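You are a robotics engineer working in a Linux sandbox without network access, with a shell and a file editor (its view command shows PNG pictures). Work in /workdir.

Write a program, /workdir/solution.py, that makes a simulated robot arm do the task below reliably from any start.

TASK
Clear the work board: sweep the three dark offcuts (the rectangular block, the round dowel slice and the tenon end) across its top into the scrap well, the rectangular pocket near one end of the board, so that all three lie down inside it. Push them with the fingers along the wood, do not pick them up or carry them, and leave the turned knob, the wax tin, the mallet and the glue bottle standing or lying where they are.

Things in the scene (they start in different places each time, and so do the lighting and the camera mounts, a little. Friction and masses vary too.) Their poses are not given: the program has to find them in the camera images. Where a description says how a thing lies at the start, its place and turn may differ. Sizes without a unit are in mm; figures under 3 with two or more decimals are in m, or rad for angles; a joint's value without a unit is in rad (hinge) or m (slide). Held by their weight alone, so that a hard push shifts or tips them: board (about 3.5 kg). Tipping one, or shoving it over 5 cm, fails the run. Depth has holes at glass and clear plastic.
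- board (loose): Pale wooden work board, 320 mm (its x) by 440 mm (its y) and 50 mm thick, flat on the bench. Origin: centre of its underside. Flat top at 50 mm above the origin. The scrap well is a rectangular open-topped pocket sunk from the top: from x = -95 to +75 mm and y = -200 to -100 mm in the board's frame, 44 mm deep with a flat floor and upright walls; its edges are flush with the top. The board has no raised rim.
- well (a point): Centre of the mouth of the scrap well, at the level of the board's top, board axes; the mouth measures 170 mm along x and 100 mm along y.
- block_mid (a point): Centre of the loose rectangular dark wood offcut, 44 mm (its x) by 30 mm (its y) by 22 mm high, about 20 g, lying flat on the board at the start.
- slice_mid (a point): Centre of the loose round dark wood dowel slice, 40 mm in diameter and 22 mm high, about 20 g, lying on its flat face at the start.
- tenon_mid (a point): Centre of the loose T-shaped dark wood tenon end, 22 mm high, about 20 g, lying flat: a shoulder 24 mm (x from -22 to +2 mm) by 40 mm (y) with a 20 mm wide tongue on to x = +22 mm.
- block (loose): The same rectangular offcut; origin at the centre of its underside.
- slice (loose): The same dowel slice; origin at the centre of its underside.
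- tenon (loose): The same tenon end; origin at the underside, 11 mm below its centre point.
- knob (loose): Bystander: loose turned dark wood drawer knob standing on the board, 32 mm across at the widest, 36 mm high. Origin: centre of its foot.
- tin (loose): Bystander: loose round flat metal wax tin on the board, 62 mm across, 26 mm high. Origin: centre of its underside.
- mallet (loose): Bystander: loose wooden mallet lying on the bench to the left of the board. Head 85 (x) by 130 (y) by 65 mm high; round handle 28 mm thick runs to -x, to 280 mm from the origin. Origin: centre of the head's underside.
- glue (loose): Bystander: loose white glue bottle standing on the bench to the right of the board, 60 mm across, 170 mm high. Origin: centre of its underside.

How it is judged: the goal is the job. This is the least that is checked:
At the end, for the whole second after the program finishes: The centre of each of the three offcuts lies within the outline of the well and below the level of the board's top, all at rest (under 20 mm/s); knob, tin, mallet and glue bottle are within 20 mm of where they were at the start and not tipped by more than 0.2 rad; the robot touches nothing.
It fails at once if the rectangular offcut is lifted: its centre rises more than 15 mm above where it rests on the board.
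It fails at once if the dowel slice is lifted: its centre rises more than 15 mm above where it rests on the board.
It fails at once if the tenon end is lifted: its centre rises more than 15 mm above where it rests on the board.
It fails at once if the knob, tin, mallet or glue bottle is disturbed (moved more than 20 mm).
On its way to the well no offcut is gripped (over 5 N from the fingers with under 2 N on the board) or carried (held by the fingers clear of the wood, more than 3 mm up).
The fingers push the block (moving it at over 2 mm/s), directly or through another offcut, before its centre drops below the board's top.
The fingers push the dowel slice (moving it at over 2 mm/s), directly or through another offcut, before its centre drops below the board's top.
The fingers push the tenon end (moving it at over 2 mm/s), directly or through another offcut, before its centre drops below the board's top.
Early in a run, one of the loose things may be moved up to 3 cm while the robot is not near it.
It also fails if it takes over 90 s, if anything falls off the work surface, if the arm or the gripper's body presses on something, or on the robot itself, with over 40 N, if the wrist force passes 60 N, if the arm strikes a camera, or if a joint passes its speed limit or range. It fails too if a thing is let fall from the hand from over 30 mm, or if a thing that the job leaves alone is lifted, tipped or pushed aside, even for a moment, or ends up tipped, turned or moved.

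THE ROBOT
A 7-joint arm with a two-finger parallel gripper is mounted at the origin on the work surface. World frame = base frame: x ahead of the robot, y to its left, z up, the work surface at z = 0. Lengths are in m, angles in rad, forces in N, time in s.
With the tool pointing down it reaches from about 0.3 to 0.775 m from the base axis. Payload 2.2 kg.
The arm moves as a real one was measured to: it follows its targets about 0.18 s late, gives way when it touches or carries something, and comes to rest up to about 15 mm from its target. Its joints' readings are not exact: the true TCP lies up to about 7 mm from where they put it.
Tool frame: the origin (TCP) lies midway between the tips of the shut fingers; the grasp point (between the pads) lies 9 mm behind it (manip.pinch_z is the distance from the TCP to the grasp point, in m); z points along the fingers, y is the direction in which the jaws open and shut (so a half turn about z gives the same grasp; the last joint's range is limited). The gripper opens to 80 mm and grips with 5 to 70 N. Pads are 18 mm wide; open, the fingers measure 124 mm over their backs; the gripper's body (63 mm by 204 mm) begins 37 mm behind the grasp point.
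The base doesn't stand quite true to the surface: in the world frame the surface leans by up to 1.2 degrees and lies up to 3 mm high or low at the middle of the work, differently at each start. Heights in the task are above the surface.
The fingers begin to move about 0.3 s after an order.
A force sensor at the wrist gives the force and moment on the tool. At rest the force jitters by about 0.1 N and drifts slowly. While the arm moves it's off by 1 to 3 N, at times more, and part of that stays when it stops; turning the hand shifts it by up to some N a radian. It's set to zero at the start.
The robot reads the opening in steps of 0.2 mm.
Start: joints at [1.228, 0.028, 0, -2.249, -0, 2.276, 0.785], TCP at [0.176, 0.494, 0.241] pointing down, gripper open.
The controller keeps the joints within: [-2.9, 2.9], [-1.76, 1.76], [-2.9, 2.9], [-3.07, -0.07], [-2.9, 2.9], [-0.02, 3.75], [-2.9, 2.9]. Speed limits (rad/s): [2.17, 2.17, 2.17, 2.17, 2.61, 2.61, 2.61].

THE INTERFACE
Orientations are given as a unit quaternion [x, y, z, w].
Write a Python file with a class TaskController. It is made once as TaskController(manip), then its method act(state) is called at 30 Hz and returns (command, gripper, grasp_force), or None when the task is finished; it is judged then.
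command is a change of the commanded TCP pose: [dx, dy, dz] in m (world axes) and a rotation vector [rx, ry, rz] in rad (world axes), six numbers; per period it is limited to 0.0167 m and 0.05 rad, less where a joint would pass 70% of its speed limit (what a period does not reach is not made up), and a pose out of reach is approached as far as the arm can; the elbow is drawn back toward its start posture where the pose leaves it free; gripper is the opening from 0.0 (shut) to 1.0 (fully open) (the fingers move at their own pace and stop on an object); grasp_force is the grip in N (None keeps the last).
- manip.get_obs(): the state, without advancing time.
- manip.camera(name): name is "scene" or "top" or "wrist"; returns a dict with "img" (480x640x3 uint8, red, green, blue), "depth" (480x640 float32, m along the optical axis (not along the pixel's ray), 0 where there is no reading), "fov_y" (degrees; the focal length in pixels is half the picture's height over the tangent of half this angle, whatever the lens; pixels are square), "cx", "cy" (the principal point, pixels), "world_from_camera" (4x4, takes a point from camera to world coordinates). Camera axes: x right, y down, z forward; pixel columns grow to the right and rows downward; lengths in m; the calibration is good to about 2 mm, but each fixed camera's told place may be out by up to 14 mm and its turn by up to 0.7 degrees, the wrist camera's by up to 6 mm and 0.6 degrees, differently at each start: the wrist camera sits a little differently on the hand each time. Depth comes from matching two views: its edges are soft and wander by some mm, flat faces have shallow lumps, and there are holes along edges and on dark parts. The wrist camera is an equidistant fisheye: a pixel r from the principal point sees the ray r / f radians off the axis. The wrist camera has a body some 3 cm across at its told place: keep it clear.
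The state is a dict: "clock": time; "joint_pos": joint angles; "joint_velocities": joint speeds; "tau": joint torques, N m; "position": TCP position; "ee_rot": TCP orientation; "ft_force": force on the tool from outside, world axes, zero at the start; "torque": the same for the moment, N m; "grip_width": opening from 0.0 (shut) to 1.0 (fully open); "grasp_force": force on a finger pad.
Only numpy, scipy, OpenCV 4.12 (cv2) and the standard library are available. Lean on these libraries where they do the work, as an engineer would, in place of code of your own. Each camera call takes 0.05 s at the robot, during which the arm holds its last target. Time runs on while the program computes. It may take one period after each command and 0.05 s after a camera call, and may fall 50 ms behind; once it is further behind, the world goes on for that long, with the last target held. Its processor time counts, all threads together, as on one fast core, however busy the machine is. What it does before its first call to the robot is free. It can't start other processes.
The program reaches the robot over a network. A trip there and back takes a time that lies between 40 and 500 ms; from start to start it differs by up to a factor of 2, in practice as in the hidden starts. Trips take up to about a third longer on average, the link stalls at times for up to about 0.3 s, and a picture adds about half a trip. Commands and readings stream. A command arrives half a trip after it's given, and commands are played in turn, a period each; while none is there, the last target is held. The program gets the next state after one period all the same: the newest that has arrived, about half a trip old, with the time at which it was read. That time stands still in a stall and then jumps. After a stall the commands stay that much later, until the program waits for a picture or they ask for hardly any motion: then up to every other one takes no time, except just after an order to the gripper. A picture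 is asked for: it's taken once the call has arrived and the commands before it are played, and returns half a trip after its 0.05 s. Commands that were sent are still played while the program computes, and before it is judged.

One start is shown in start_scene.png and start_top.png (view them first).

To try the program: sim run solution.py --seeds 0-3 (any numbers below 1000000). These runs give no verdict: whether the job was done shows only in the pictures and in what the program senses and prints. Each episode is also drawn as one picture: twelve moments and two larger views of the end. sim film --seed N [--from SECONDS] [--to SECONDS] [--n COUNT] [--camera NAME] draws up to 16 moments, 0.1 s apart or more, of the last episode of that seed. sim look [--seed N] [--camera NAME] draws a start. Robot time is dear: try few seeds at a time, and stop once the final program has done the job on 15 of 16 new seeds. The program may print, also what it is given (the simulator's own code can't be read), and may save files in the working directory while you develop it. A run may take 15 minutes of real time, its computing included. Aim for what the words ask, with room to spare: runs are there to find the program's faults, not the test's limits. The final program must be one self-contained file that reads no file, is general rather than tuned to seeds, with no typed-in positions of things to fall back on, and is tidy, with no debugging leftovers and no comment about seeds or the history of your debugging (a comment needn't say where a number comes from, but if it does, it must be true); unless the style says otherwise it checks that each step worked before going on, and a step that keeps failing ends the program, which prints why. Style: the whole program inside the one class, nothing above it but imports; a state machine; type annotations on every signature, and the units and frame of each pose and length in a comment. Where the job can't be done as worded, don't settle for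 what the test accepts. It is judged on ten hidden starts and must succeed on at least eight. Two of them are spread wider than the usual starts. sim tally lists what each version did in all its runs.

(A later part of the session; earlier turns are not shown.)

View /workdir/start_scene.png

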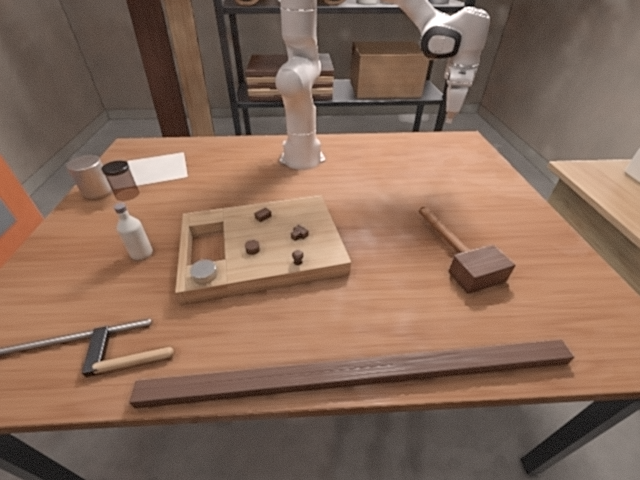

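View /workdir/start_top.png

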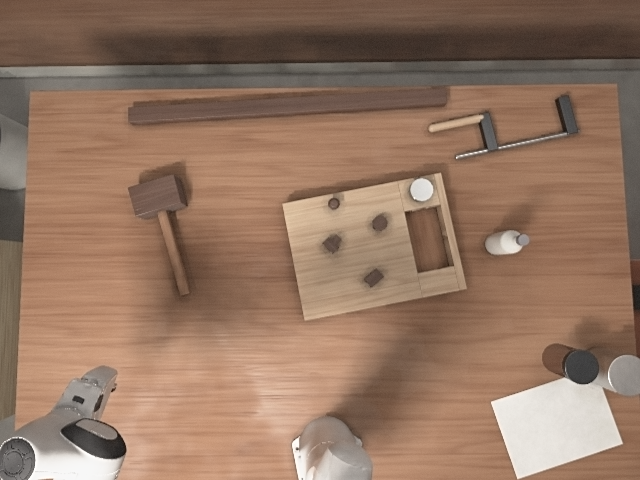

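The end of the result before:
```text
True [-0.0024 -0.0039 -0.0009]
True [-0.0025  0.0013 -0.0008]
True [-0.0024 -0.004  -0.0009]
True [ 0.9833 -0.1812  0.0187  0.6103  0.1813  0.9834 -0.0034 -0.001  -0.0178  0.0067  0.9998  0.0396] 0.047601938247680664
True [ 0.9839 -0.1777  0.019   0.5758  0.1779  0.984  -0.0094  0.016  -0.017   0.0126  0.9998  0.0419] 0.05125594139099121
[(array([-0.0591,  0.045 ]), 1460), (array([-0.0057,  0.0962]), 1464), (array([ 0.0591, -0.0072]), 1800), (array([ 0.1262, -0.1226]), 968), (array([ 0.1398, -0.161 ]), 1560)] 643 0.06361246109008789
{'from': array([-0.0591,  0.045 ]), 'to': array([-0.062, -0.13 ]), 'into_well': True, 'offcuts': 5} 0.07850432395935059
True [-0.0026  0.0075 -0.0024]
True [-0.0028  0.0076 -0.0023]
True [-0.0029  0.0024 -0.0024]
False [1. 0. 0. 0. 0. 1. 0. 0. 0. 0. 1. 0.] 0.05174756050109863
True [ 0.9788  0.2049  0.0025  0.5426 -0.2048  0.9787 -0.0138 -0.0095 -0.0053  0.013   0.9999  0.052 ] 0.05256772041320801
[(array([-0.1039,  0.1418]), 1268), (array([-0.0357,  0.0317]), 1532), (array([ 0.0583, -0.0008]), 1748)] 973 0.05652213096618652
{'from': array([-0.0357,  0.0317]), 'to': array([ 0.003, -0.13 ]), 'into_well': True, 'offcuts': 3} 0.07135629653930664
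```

```bash
cd /workdir; rm data/probe*; cat > tail.py <<'E'


_Base = TaskController
class TaskController(_Base):
    def __init__(s, m):
        s.rec=[]; s.log=[]
        class W:
            def camera(w,n):
                c=m.camera(n); s.rec.append(dict(name=n,shot=c,state=s.state,obs=s.obs,board=s.board.copy(),shift=s.camera_shift.copy(),move=dict(s.move))); return c
            def get_obs(w): return m.get_obs()
        _Base.__init__(s,W())
    def calibrate_wrist_camera(s):
        r=_Base.calibrate_wrist_camera(s); print('shift',np.round(s.camera_shift*1000,1)); return r
    def plan(s,o,b):
        r=_Base.plan(s,o,b)
        if r: 
            c=min(o,key=lambda c:np.linalg.norm(c.mean(0)-r['from']))
            print('  plan',np.round(r['from']*1000),np.round(r['to']*1000),r['into_well'],'room',np.round(1000*s.clearance(b,r['from'],r['to'][None],s.back_off(c,s.unit(r['to']-r['from'])[None]))),[len(c)*4 for c in o])
        return r
    def act(s,st):
        r=_Base.act(s,st)
        s.log.append((st['clock'],s.state,s.fine,st['position'],s.goal.copy(),s.trim.copy(),st['ft_force'],s.board.copy(),st['joint_pos']))
        if r is None:
            import pickle
            pickle.dump((s.rec,s.log),open('data/run_%d.pkl'%int(abs(s.rec[1]['shot']['world_from_camera'][0,3])*1e6),'wb'))
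            print('file',int(abs(s.rec[1]['shot']['world_from_camera'][0,3])*1e6))
        return r
E
cat solution.py tail.py > dev.py; sim run dev.py --seeds 0-2
```

```text
seed 0: ran (42.78 s, 0.11 s of it while the program computed)
  peaks (forces smoothed over 0.04 s; joint_speed as a share of its limit): {'wrist_N': 1.96, 'joint_speed': 0.44}
  printed:
    shift [-2.4 -3.4  1.3]
    3.3 s: 3 offcut(s) on the board
      plan [-31.  40.] [ -10. -130.] True room [70.] [1476, 1472, 1484]
    15.5 s: 2 offcut(s) on the board
      plan [-99. 150.] [ -62. -130.] True room [122.] [1392, 1484]
    28.8 s: 1 offcut(s) on the board
      plan [61.  6.] [  42. -130.] True room [17.] [1500]
    40.1 s: 0 offcut(s) on the board
    41.0 s: done, the offcuts are in the well
    file 478166
seed 1: ran (43.37 s, 0.12 s of it while the program computed)
  peaks (forces smoothed over 0.04 s; joint_speed as a share of its limit): {'wrist_N': 1.95, 'joint_speed': 0.45}
  printed:
    shift [ 3.9 -2.6  0. ]
    3.3 s: 3 offcut(s) on the board
      plan [-69.  75.] [ -10. -130.] True room [74.] [1512, 1536, 1492]
    16.3 s: 2 offcut(s) on the board
      plan [-15. 125.] [ -62. -130.] True room [111.] [1488, 1464]
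    28.9 s: 1 offcut(s) on the board
      plan [48. 23.] [  29. -130.] True room [31.] [1484]
    40.3 s: 0 offcut(s) on the board
    41.5 s: done, the offcuts are in the well
    file 470562
seed 2: ran (44.83 s, 0.1 s of it while the program computed)
  peaks (forces smoothed over 0.04 s; joint_speed as a share of its limit): {'wrist_N': 1.9, 'joint_speed': 0.5}
  printed:
    shift [-0.6 -4.2 -2.5]
    3.6 s: 3 offcut(s) on the board
      plan [-64. -16.] [ -62. -130.] True room [127.] [1492, 1640, 1392]
    15.6 s: 2 offcut(s) on the board
      plan [-47. 106.] [ -10. -130.] True room [75.] [1708, 1408]
    29.4 s: 1 offcut(s) on the board
      plan [ 53. 119.] [ -10. -130.] True room [47.] [1392]
    41.9 s: 0 offcut(s) on the board
    43.0 s: done, the offcuts are in the well
    file 464454
seed 0 drawn, picture: /workdir/pics/film_5_0.png
seed 1 drawn, picture: /workdir/pics/film_5_1.png
seed 2 drawn, picture: /workdir/pics/film_5_2.png
3 run
```

View /workdir/pics/film_5_0.png

```bash
cd /workdir; cat > show.py <<'E'
import pickle,sys,cv2,numpy as np
rows=[]
for f in sys.argv[1:]:
    rec,log=pickle.load(open(f'data/run_{f}.pkl','rb'))
    ims=[r['shot']['img'][...,::-1] for r in rec if r['state']=='SURVEY']
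    ims=ims[:3]+ims[-1:]
    rows.append(np.hstack([cv2.resize(i,None,fx=.75,fy=.75) for i in ims]))
cv2.imwrite('pics/a.png',np.vstack(rows))
E
cat > trk.py <<'E'
import pickle,sys,numpy as np
np.set_printoptions(precision=1,suppress=True,linewidth=200)
rec,log=pickle.load(open(f'data/run_{sys.argv[1]}.pkl','rb'))
for i,(t,s,fine,p,g,trim,f,B,q) in enumerate(log):
    if fine and i%8==0:
        l=(p-B[:3,3])@B[:3,:3]; j=np.array([-np.sin(g[3]),np.cos(g[3]),0])
        print('%.2f'%t,s,l*1000,'lat %.1f'%((p-g[:3])@j*1000),'trim',trim*1000,f)
E
python3 show.py 478166 470562 464454; python3 trk.py 478166
```

View /workdir/pics/a.png

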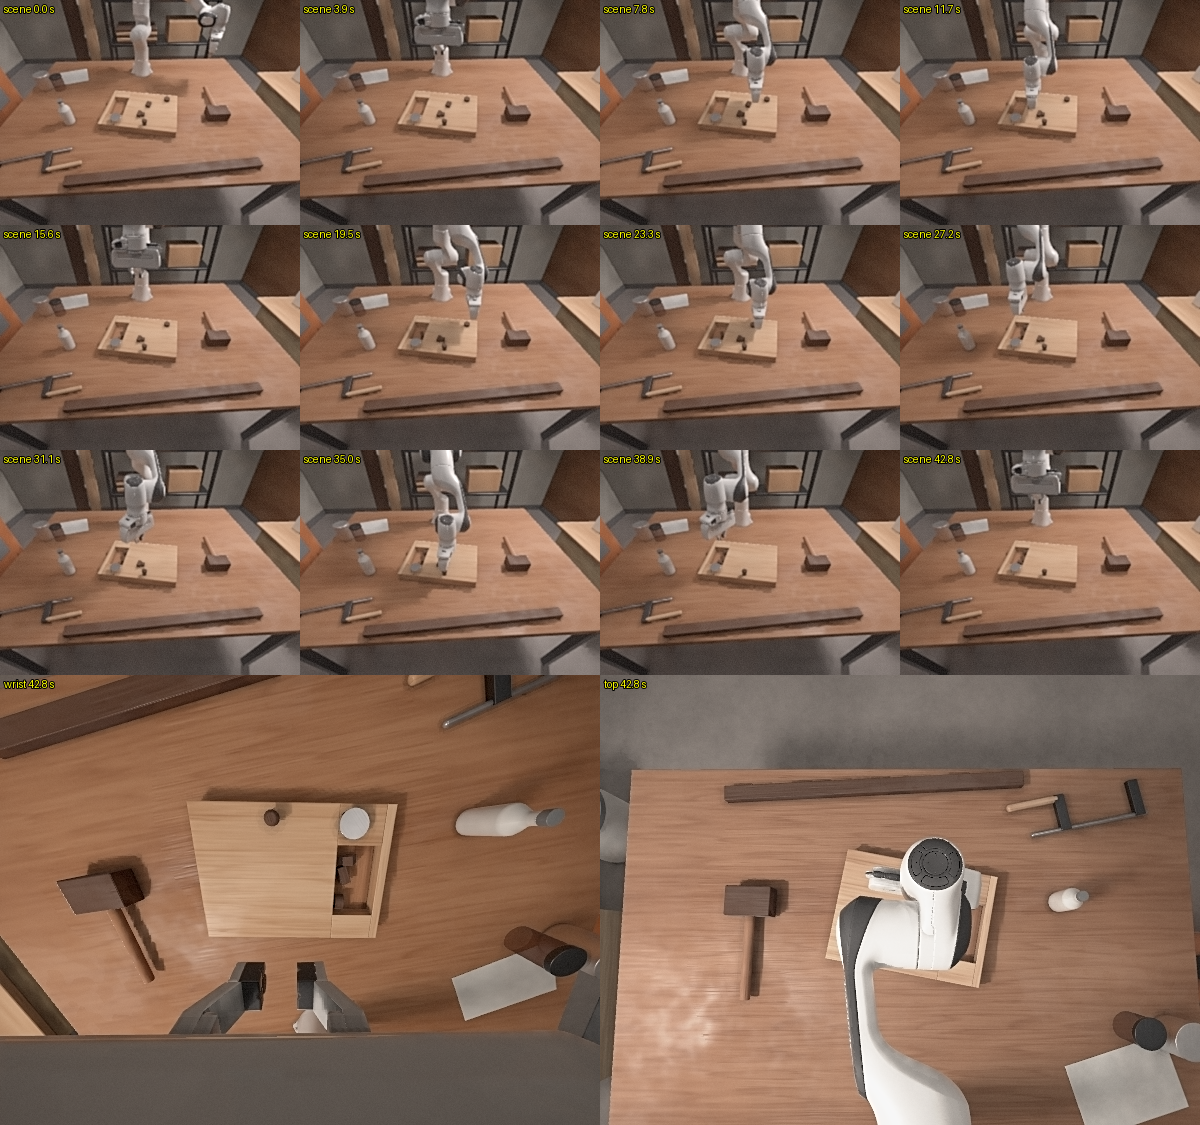

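```text
6.60 PLACE [-27.6  40.5  91.8] lat -3.5 trim [-0.4  0.1 -0.1] [-1.5  0.2  0.1]
6.87 PLACE [-27.7  41.2  91.8] lat -5.6 trim [-1.2  0.1 -0.3] [-1.7  0.3  0. ]
7.09 PLACE [-30.2  49.   88.6] lat -5.7 trim [-1.9 -0.3 -0.7] [-2.1  0.2  0.8]
7.39 PLACE [-37.7  71.1  67.7] lat -2.0 trim [-2.2 -0.6 -1.2] [-2.1  0.6  0.7]
7.65 PLACE [-41.6  81.3  56. ] lat 0.2 trim [-2.2 -0.6 -1.1] [-2.   0.4 -0.4]
7.91 PLACE [-41.3  81.4  55.7] lat 0.2 trim [-2.1 -0.2 -0.9] [-1.7  0.6  0. ]
8.20 PLACE [-41.1  81.4  47.9] lat 0.1 trim [-2.2  0.4 -0.6] [-2.3  0.3  0.5]
8.47 PLACE [-42.5  81.6  30.9] lat 1.2 trim [-2.1  1.2 -0.5] [-2.2 -0.  -0.1]
8.73 PLACE [-44.1  82.2  16.9] lat 2.6 trim [-1.6  1.8 -0.5] [-1.4  0.3 -0.1]
8.99 PLACE [-44.7  82.9  13.8] lat 3.0 trim [-0.9  2.2 -0.5] [-2.1  0.   0.2]
9.26 PLACE [-44.8  83.5  13.8] lat 3.1 trim [-0.1  2.4 -0.4] [-2.3 -0.   0.2]
9.51 PUSH [-45.   83.9  13.8] lat 3.1 trim [ 0.6  2.6 -0.3] [-2.   0.1 -0.1]
9.80 PUSH [-45.   84.   13.8] lat 3.1 trim [ 1.4  2.6 -0.7] [-2.1  0.   0. ]
10.06 PUSH [-42.8  77.7  13.8] lat 1.9 trim [ 2.   2.5 -1.1] [-1.6  1.4  0.1]
10.31 PUSH [-37.6  61.5  13.8] lat -0.8 trim [ 2.1  2.5 -1.6] [-1.9 -0.1  0. ]
10.57 PUSH [-32.3  42.4  13.7] lat -3.3 trim [ 1.5  2.6 -2.1] [-1.8  0.1  0.3]
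10.83 PUSH [-27.9  24.2  13.3] lat -4.9 trim [ 0.4  2.5 -2.6] [-1.9  0.2  0. ]
11.12 PUSH [-24.8   2.6  12.3] lat -4.9 trim [-0.8  2.5 -3. ] [-2.1  0.1  0.1]
11.39 PUSH [-22.8 -17.6  11.4] lat -3.8 trim [-1.8  2.6 -3.1] [-1.7  0.3 -0. ]
11.64 PUSH [-21.1 -36.5  11.1] lat -2.7 trim [-2.6  2.7 -3.2] [-2.  -0.   0.9]
11.93 PUSH [-19.5 -58.5  11. ] lat -1.1 trim [-3.   2.7 -3.3] [-0.8  0.  -0.1]
12.19 PUSH [-18.7 -77.8  10.9] lat 1.0 trim [-3.   2.7 -3.3] [-1.7  0.  -0.2]
12.47 PUSH [-18.7 -98.3  10.7] lat 4.0 trim [-2.4  2.6 -3.4] [-1.9  1.   0.2]
12.73 PUSH [ -19.4 -117.3   10.6] lat 7.4 trim [-1.   2.5 -3.5] [-2.2 -0.1  0.1]
18.78 PLACE [-97.3 153.   90.2] lat -2.4 trim [-0.3 -0.2 -0.2] [-1.7  0.2  0.3]
19.03 PLACE [-97.3 153.1  90.2] lat -3.8 trim [-0.9 -0.5 -0.7] [-1.5 -0.2  0.1]
19.32 PLACE [-101.5  163.3   85.1] lat -2.3 trim [-1.3 -1.1 -1.3] [-2.  -0.6  0.3]
19.58 PLACE [-113.   183.5   65.6] lat 5.9 trim [-0.5 -1.5 -1.9] [-1.5  0.7 -0.4]
19.83 PLACE [-116.8  193.    55.3] lat 8.2 trim [ 1.4 -1.4 -1.9] [-2.2  0.4 -0.4]
20.11 PLACE [-113.3  192.1   55.3] lat 5.1 trim [ 3.  -1.2 -1.5] [-1.6  0.2  0.4]
20.37 PLACE [-112.2  192.3   47.7] lat 4.1 trim [ 4.  -0.4 -1.2] [-2.2 -0.5  0.8]
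20.64 PLACE [-111.6  193.    31. ] lat 3.2 trim [ 4.9  0.5 -1.2] [-1.5 -0.3 -0.3]
20.92 PLACE [-110.7  194.2   16.9] lat 2.0 trim [ 5.5  1.3 -1.2] [-2.4  0.1 -0.8]
21.17 PUSH [-109.4  195.5   13.4] lat 0.5 trim [ 5.8  1.8 -1.2] [-1.9  0.3  0.3]
21.45 PUSH [-108.4  196.5   14.1] lat -0.7 trim [ 5.7  2.1 -1.2] [-1.9  0.5  0.3]
21.72 PUSH [-107.2  194.8   14.1] lat -1.7 trim [ 5.5  2.3 -1.2] [-1.9  0.5  0. ]
21.98 PUSH [-101.2  185.2   13.8] lat -6.2 trim [ 4.5  2.3 -1.7] [-2.2  0.6  0.5]
22.15 PUSH [-97.3 174.5  12.3] lat -8.6 trim [ 2.6  2.4 -2. ] [-1.6  0.7 -0.2]
22.51 PUSH [-92.8 151.3   6.9] lat -9.7 trim [ 0.4  2.5 -1.3] [-1.7  0.2  0.1]
22.78 PUSH [-92.  140.    4.5] lat -9.0 trim [-1.9  2.5  0.1] [-1.8  0.5 -0.4]
23.04 PUSH [-89.9 118.8   4.2] lat -8.0 trim [-3.9  2.6  1.9] [-2.  -0.1 -0. ]
23.32 PUSH [-89.   97.6   5.6] lat -5.9 trim [-5.6  2.6  3.4] [-1.6  0.5 -0.2]
23.58 PUSH [-88.1  77.2   7.4] lat -3.8 trim [-6.7  2.7  4.6] [-1.1  0.3 -0.2]
23.81 PUSH [-87.2  60.    8.8] lat -2.2 trim [-7.5  2.6  5.3] [-1.2  0.6 -0.2]
24.06 PUSH [-85.8  41.1  10. ] lat -0.9 trim [-7.8  2.7  5.6] [-2.1  0.4 -0.9]
24.38 PUSH [-83.4  16.7  11. ] lat 0.2 trim [-7.9  2.9  5.8] [-2.3  0.3 -0.1]
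24.65 PUSH [-81.1  -2.2  11.3] lat 0.7 trim [-7.8  2.9  5.7] [-2.4  0.6  0.1]
24.91 PUSH [-78.6 -21.   11.5] lat 0.9 trim [-7.6  2.8  5.5] [-2.   0.8 -0.1]
25.18 PUSH [-76.1 -41.2  11.5] lat 1.3 trim [-7.4  2.8  5.3] [-2.1 -0.  -0.2]
25.43 PUSH [-74.5 -60.5  11.6] lat 2.5 trim [-6.9  2.7  5.1] [-2.1  0.7 -0.1]
25.72 PUSH [-73.6 -81.6  11.8] lat 4.6 trim [-6.1  2.5  4.8] [-2.6  0.7  0.3]
25.97 PUSH [ -73.6 -100.    11.9] lat 7.2 trim [-4.8  2.5  4.4] [-1.9  0.1  0.6]
32.17 PLACE [60.6  8.6 91.4] lat 0.4 trim [ 0.  -0.2 -0.1] [0.2 0.  0.3]
32.42 PLACE [60.6  8.6 91.4] lat -1.3 trim [ 0.1 -0.3 -0.2] [0.3 0.1 0.3]
32.70 PLACE [60.3 14.7 89.1] lat -1.7 trim [ 0.1 -0.5 -0.5] [ 0.4 -0.   0.9]
32.98 PLACE [56.1 39.2 70.3] lat 4.7 trim [ 0.8 -1.  -1. ] [-0.2  0.4  0.4]
33.23 PLACE [55.  54.3 56.8] lat 7.3 trim [ 2.4 -1.5 -1.2] [-0.1  0.5 -0.1]
33.49 PLACE [57.7 54.8 56.4] lat 4.8 trim [ 3.8 -1.8 -1.1] [-0.5  0.6  0.2]
33.76 PLACE [59.  53.8 51.6] lat 3.6 trim [ 4.8 -1.8 -0.9] [-0.2  0.3  0.1]
34.03 PLACE [59.6 53.8 35. ] lat 2.9 trim [ 5.7 -1.3 -0.9] [-0.5 -0.1  0.7]
34.30 PLACE [60.5 54.2 19.6] lat 1.9 trim [ 6.4 -0.8 -0.8] [-0.4  0.3 -0.3]
34.56 PLACE [61.9 54.8 13.6] lat 0.5 trim [ 6.9 -0.4 -0.8] [-0.8  0.4  0.3]
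34.83 PUSH [63.3 55.4 14.5] lat -0.8 trim [ 6.9 -0.1 -0.8] [-0.4  0.3  0.4]
35.08 PUSH [63.6 55.5 14.7] lat -1.1 trim [ 6.7  0.2 -0.8] [-0.2  0.2  0.1]
35.37 PUSH [64.8 50.2 14.6] lat -2.9 trim [ 6.3  0.5 -1.4] [0.1 0.4 0.4]
35.63 PUSH [67.9 35.  14.4] lat -7.6 trim [ 5.   0.9 -2. ] [ 0.3  0.8 -0.2]
35.88 PUSH [68.6 16.4 11.7] lat -10.4 trim [ 2.9  1.6 -2.4] [-0.2 -0.   0.4]
36.17 PUSH [66.8 -5.3  6.6] lat -11.0 trim [ 0.4  2.3 -1.8] [-0.2  0.1  0.1]
36.41 PUSH [ 64.1 -22.3   4. ] lat -10.2 trim [-2.   3.2 -0.3] [-0.5  1.1 -0.9]
36.66 PUSH [ 60.  -40.7   4.4] lat -8.2 trim [-4.1  3.7  1.3] [-0.4  0.3 -0.5]
36.98 PUSH [ 54.4 -63.9   6.2] lat -5.1 trim [-5.6  4.1  2.6] [0.1 0.4 0.1]
37.24 PUSH [ 50.  -83.7   7.7] lat -2.9 trim [-6.5  4.3  3.4] [-0.7 -0.2  0. ]
37.51 PUSH [  46.1 -103.5    8.9] lat -1.2 trim [-7.   4.4  3.9] [-0.2 -0.3 -0.5]
```

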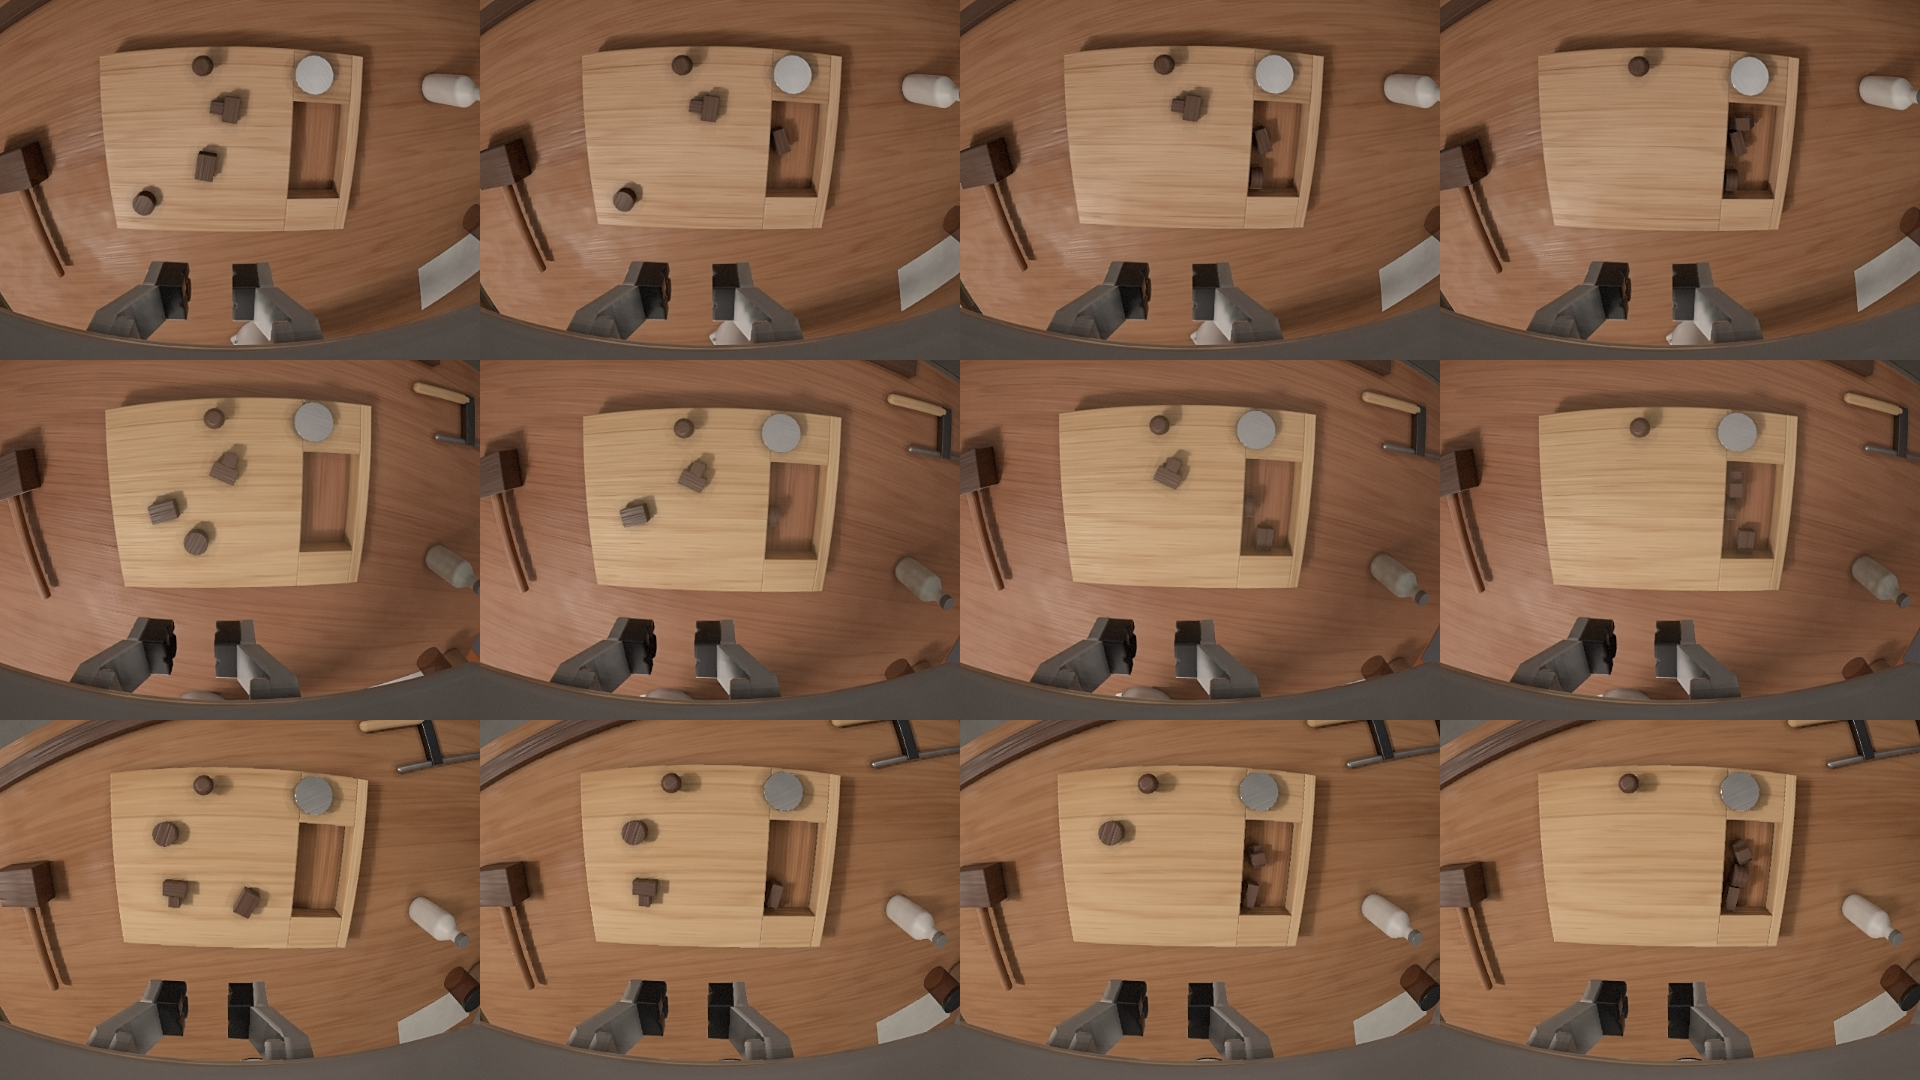

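```bash
cd /workdir; cat > fr.py <<'E'
import pickle,sys,numpy as np,cv2
from scipy.spatial.transform import Rotation as R
np.set_printoptions(precision=4,suppress=True,linewidth=200)
DH=[(0,.333,0),(0,0,-np.pi/2),(0,.316,np.pi/2),(.0825,0,np.pi/2),(-.0825,.384,-np.pi/2),(0,0,np.pi/2),(.088,0,np.pi/2)]
def fk(q,tl=.2192):
    T=np.eye(4);Z=[];O=[]
    for (a,d,al),t in zip(DH,q):
        c,s,ca,sa=np.cos(t),np.sin(t),np.cos(al),np.sin(al)
        T=T@np.array([[c,-s,0,a],[s*ca,c*ca,-sa,-d*sa],[s*sa,c*sa,ca,d*ca],[0,0,0,1]]);Z.append(T[:3,2]);O.append(T[:3,3])
    p=T[:3,3]+tl*T[:3,2];Z=np.array(Z);J=np.vstack([np.cross(Z,p-np.array(O)).T,Z.T])
    return p,T[:3,:3]@R.from_euler('z',-np.pi/4).as_matrix(),J
rec,log=pickle.load(open(f'data/run_{sys.argv[1]}.pkl','rb'))
for i in (0,300,600): print(fk(log[i][8])[0]-log[i][3])
q=log[0][8].copy();Q=[]
for t,s,fine,p,g,trim,f,B,qm in log:
    Rt=(R.from_euler('z',g[3])*R.from_euler('x',np.pi)).as_matrix()
    for _ in range(3):
        pp,Rr,J=fk(q);e=np.r_[g[:3]+trim-pp,R.from_matrix(Rt@Rr.T).as_rotvec()];Ji=np.linalg.pinv(J)
        q=q+Ji@e+(np.eye(7)-Ji@J)@(log[0][8]-q)*0*.1
        n=(np.eye(7)-Ji@J)[:,2]; q=q-n*q[2]/n[2]
    Q.append(q)
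Q=np.array(Q);M=np.array([l[8] for l in log]);fine=np.array([l[2] for l in log])
im=np.full((7*200,1900,3),255,'u1');N=len(Q);sx=1900/N
lag=int(sys.argv[2])
for j in range(7):
    y0=j*200+100
    for k in range(-20,21,10): cv2.line(im,(0,y0-k*4),(1900,y0-k*4),(200,200,200) if k else (0,0,0))
    e=(M[lag:,j]-Q[:-lag,j])*4000; v=np.gradient(Q[:,j])*30*300
    for a,c in((e,(0,0,255)),(v,(255,0,0)),(M[:,j]*4000 if j in(2,4) else e,(0,150,0))):
        cv2.polylines(im,[np.c_[np.arange(len(a))*sx,y0-np.clip(a,-98,98)].astype('i4')],False,c)
for i in np.flatnonzero(fine): im[:8,int(i*sx):int(i*sx)+2]=0
cv2.imwrite('pics/a.png',im)
E
python3 fr.py 478166 12
cat > drop.py <<'E'
import numpy as np,itertools
V=[.04,.075,.12,.16,.2,.25,.3,.35];Ls=[.03,.04,.044];mus=[.3,.5,.7]
G=np.array(list(itertools.product(V,Ls,mus)));v,L,mu=G.T;n=len(G);H=.022;m=.02;I=m*(L**2+H**2)/12
x=-L/2-.005;z=np.full(n,H/2);th=np.zeros(n);vx=v.copy();vz=np.zeros(n);w=np.zeros(n);px=x-L/2;dt=2e-5;k=2e4;c=12
for it in range(40000):
    Fx=np.zeros(n);Fz=-m*9.81+Fx;Tq=Fx.copy();cs,sn=np.cos(th),np.sin(th)
    def con(rx,rz,nx,nz,pen,mu,ux=0):
        global Fx,Fz,Tq
        a=vx-w*rz-ux;b=vz+w*rx;fn=np.where(pen>0,np.maximum(k*pen-c*(a*nx+b*nz),0),0);vt=-a*nz+b*nx;ft=-np.clip(vt*30,-mu*fn,mu*fn)
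        fx=fn*nx-ft*nz;fz=fn*nz+ft*nx;Fx=Fx+fx;Fz=Fz+fz;Tq=Tq+rx*fz-rz*fx
    def pt(X,Z,mu,ux=0):
        rx=X-x;rz=Z-z;lx=cs*rx+sn*rz;lz=-sn*rx+cs*rz;a=L/2-abs(lx);b=H/2-abs(lz);s=a<b
        nx=np.where(s,-np.sign(lx),0);nz=np.where(s,0,-np.sign(lz));con(rx,rz,cs*nx-sn*nz,sn*nx+cs*nz,np.minimum(a,b),mu,ux)
    for a,b in((1,1),(1,-1),(-1,1),(-1,-1)):
        rx=cs*a*L/2-sn*b*H/2;rz=sn*a*L/2+cs*b*H/2;X=x+rx;Z=z+rz
        con(rx,rz,0,1,np.where((X<0)&(Z<X*0)&(Z>X),-Z,-1),mu);con(rx,rz,1,0,np.where((X<0)&(Z<=X),-X,-1),mu);con(rx,rz,0,1,-.044-Z,mu);con(rx,rz,-1,0,np.where(Z<0,X-.1,-1),mu)
        con(rx,rz,1,0,np.where((Z>.01)&(px-X<.002)&(px-X<Z-.01),px-X,-1),1.,v)
    pt(0*x,0*x,mu);pt(px,.01+0*x,1.,v)
    px=np.minimum(px+v*dt,.04);vx+=Fx/m*dt;vz+=Fz/m*dt;w+=Tq/I*dt;x+=vx*dt;z+=vz*dt;th+=w*dt
for i,s in enumerate(V): print(s,np.round(-np.degrees(th[i*9:i*9+9])),np.round(x[i*9:i*9+9]*1000))
E
python3 drop.py
```

View /workdir/pics/a.png

```text
[ 0. -0. -0.]
[ 0. -0.  0.]
[ 0. -0. -0.]
0.04 [ 93.  97. 102.  26.   6.   6.   2.   2.   3.] [14. 15. 15.  9.  7.  7.  5.  5.  5.]
0.075 [ 90.  90.  90.  90.  90.  90. 180. 180. 180.] [17. 13. 12. 27. 16. 17. 61. 55. 55.]
0.12 [ 90.  90.  90. 180. 180. 180. 180. 180. 180.] [25. 13. 11. 64. 57. 56. 70. 63. 62.]
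0.16 [ 90.  90.  90. 180. 180. 180. 180. 180. 180.] [25. 23. 21. 72. 65. 63. 71. 68. 68.]
0.2 [180. 180. 180. 180. 180. 180.  90.  90. 180.] [73. 57. 53. 73. 69. 68. 41. 41. 74.]
0.25 [180. 180. 180.  90.  90.  90.  90.  90.  90.] [85. 74. 69. 47. 45. 45. 50. 47. 48.]
0.3 [180. 180. 180.  90.  90.  90.   0.  -0.  -0.] [84. 81. 77. 49. 51. 51. 22. 23. 22.]
0.35 [180. 180. 180.  90.   0.   0.  -0.  -0.  -0.] [83. 80. 80. 62. 27. 27. 35. 29. 28.]
```

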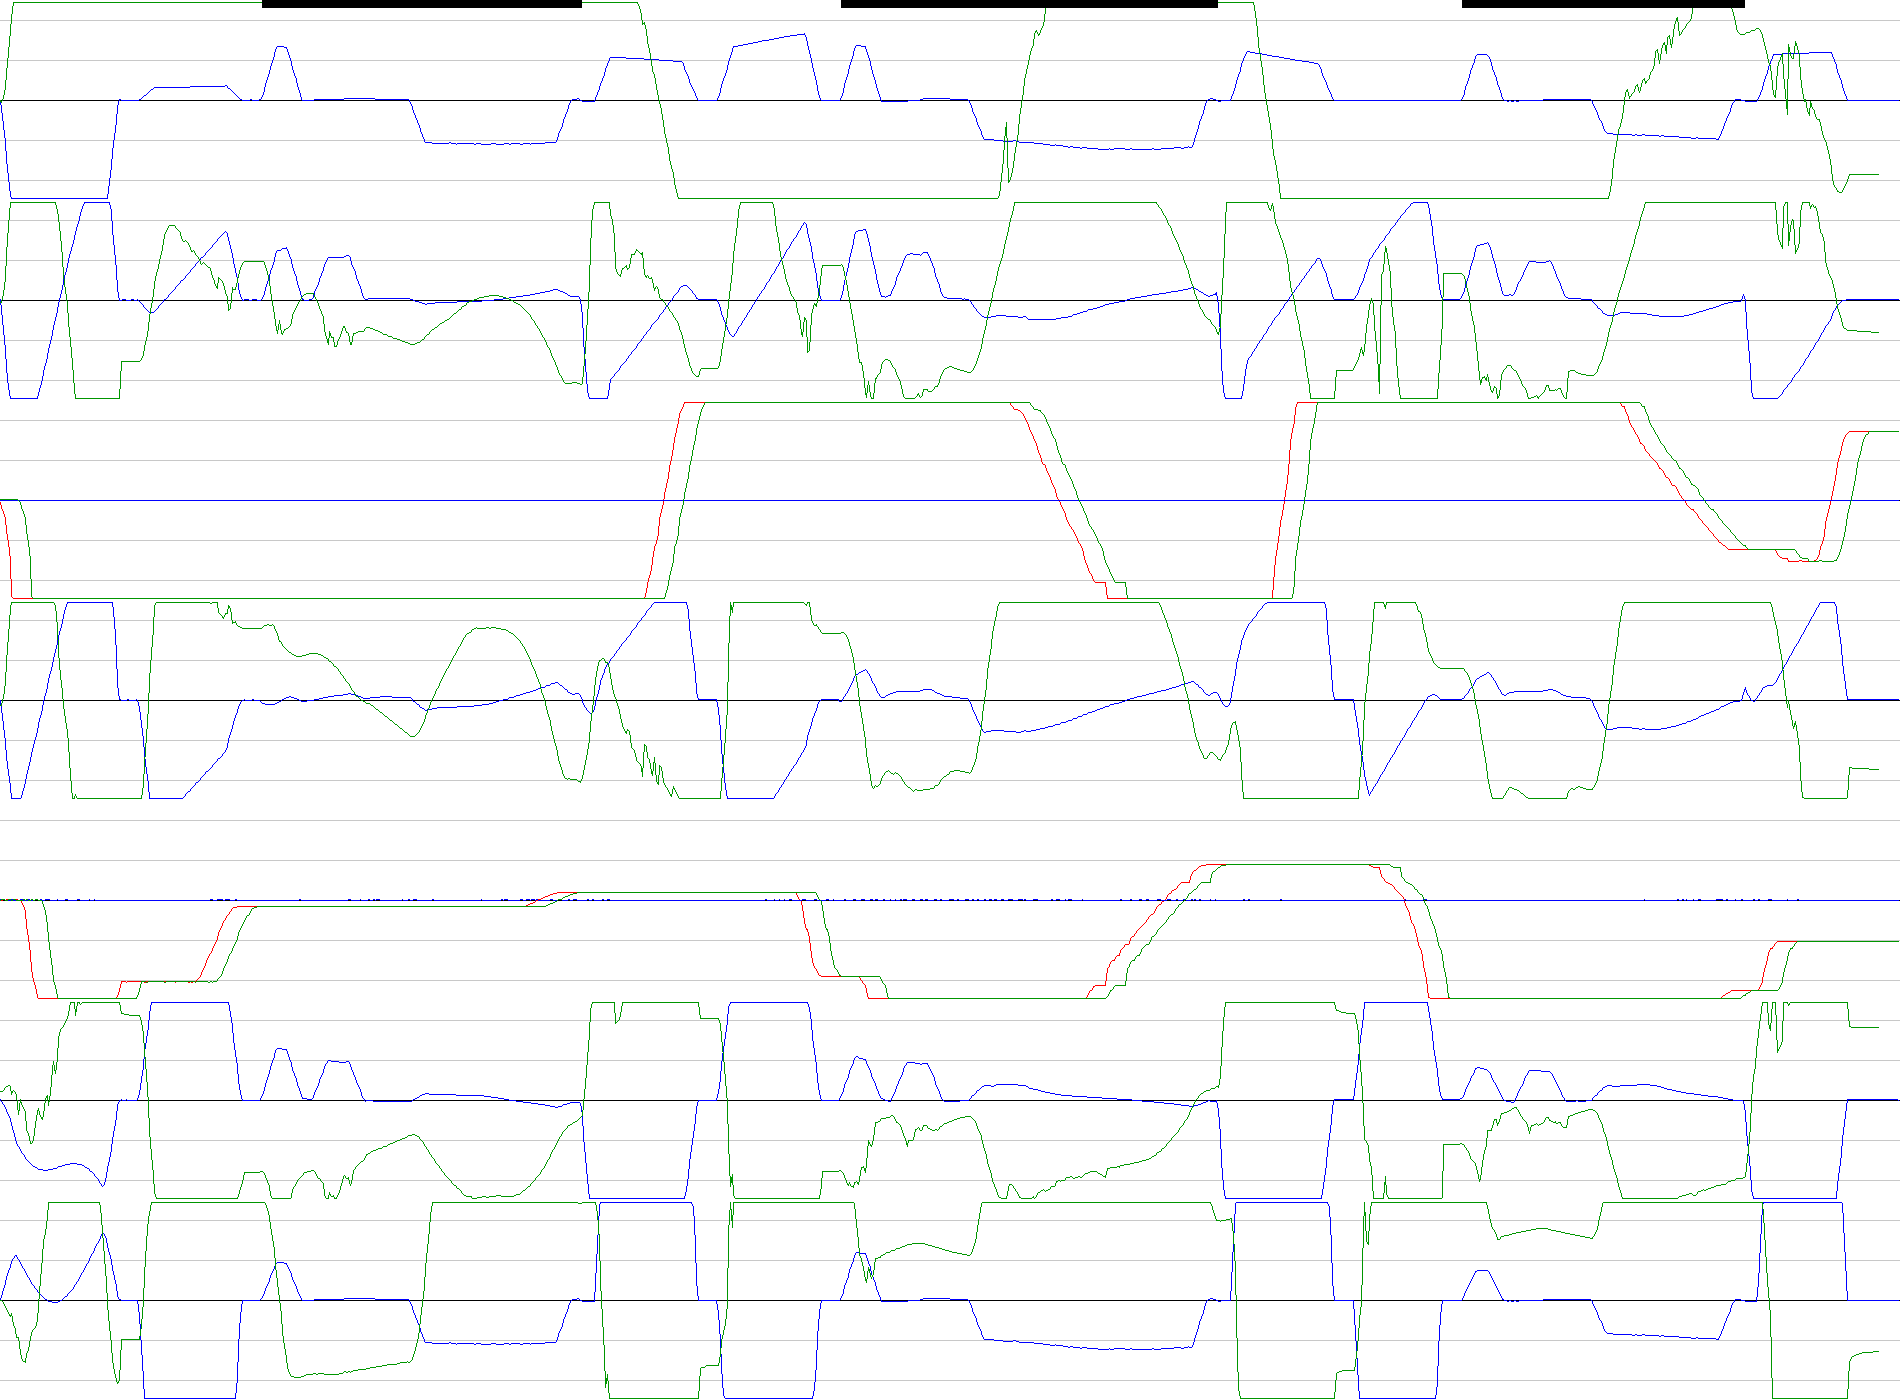

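```bash
cd /workdir; cat > fr2.py <<'E'
exec(open('fr.py').read().split('rec,log')[0])
rows=[]
for f in sys.argv[1:]:
    rec,log=pickle.load(open(f'data/run_{f}.pkl','rb'))
    C=np.array([np.r_[l[4][:3]+l[5],l[4][3]] for l in log]);M=np.array([l[8] for l in log]);T=np.array([l[0] for l in log])
    for i in range(40,len(log)-4):
        if not log[i][2] or T[i+3]-T[i-3]<.1: continue
        p,Rr,J=fk(M[i]);H=C[i-30:i];Hs=np.array([np.interp(np.linspace(0,29,300),np.arange(30),h) for h in H.T]).T
        g=Hs[np.argmin(np.linalg.norm(Hs[:,:3]-p,axis=1))]
        Rt=(R.from_euler('z',g[3])*R.from_euler('x',np.pi)).as_matrix()
        e=np.linalg.pinv(J)@np.r_[p-g[:3],R.from_matrix(Rr@Rt.T).as_rotvec()]
        rows.append(np.r_[e,(M[i+3]-M[i-3])/(T[i+3]-T[i-3]),log[i][1]=='PUSH'])
A=np.array(rows);im=np.full((900,1800,3),255,'u1')
for j in range(7):
    x0,y0=225+450*(j%4),225+450*(j//4)
    for k in range(-30,31,10): cv2.line(im,(x0-210,y0-k*7),(x0+210,y0-k*7),(200,200,200) if k else 0)
    for k in range(-2,3): cv2.line(im,(x0+k*100,y0-210),(x0+k*100,y0+210),(200,200,200) if k else 0)
    for r in A: cv2.circle(im,(int(x0+np.clip(r[7+j]*1000,-210,210)),int(y0-np.clip(r[j]*7000,-210,210))),1,(0,0,255) if r[-1] else (255,0,0))
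cv2.imwrite('pics/a.png',im)
E
python3 fr2.py 478166 470562 464454
```

View /workdir/pics/a.png

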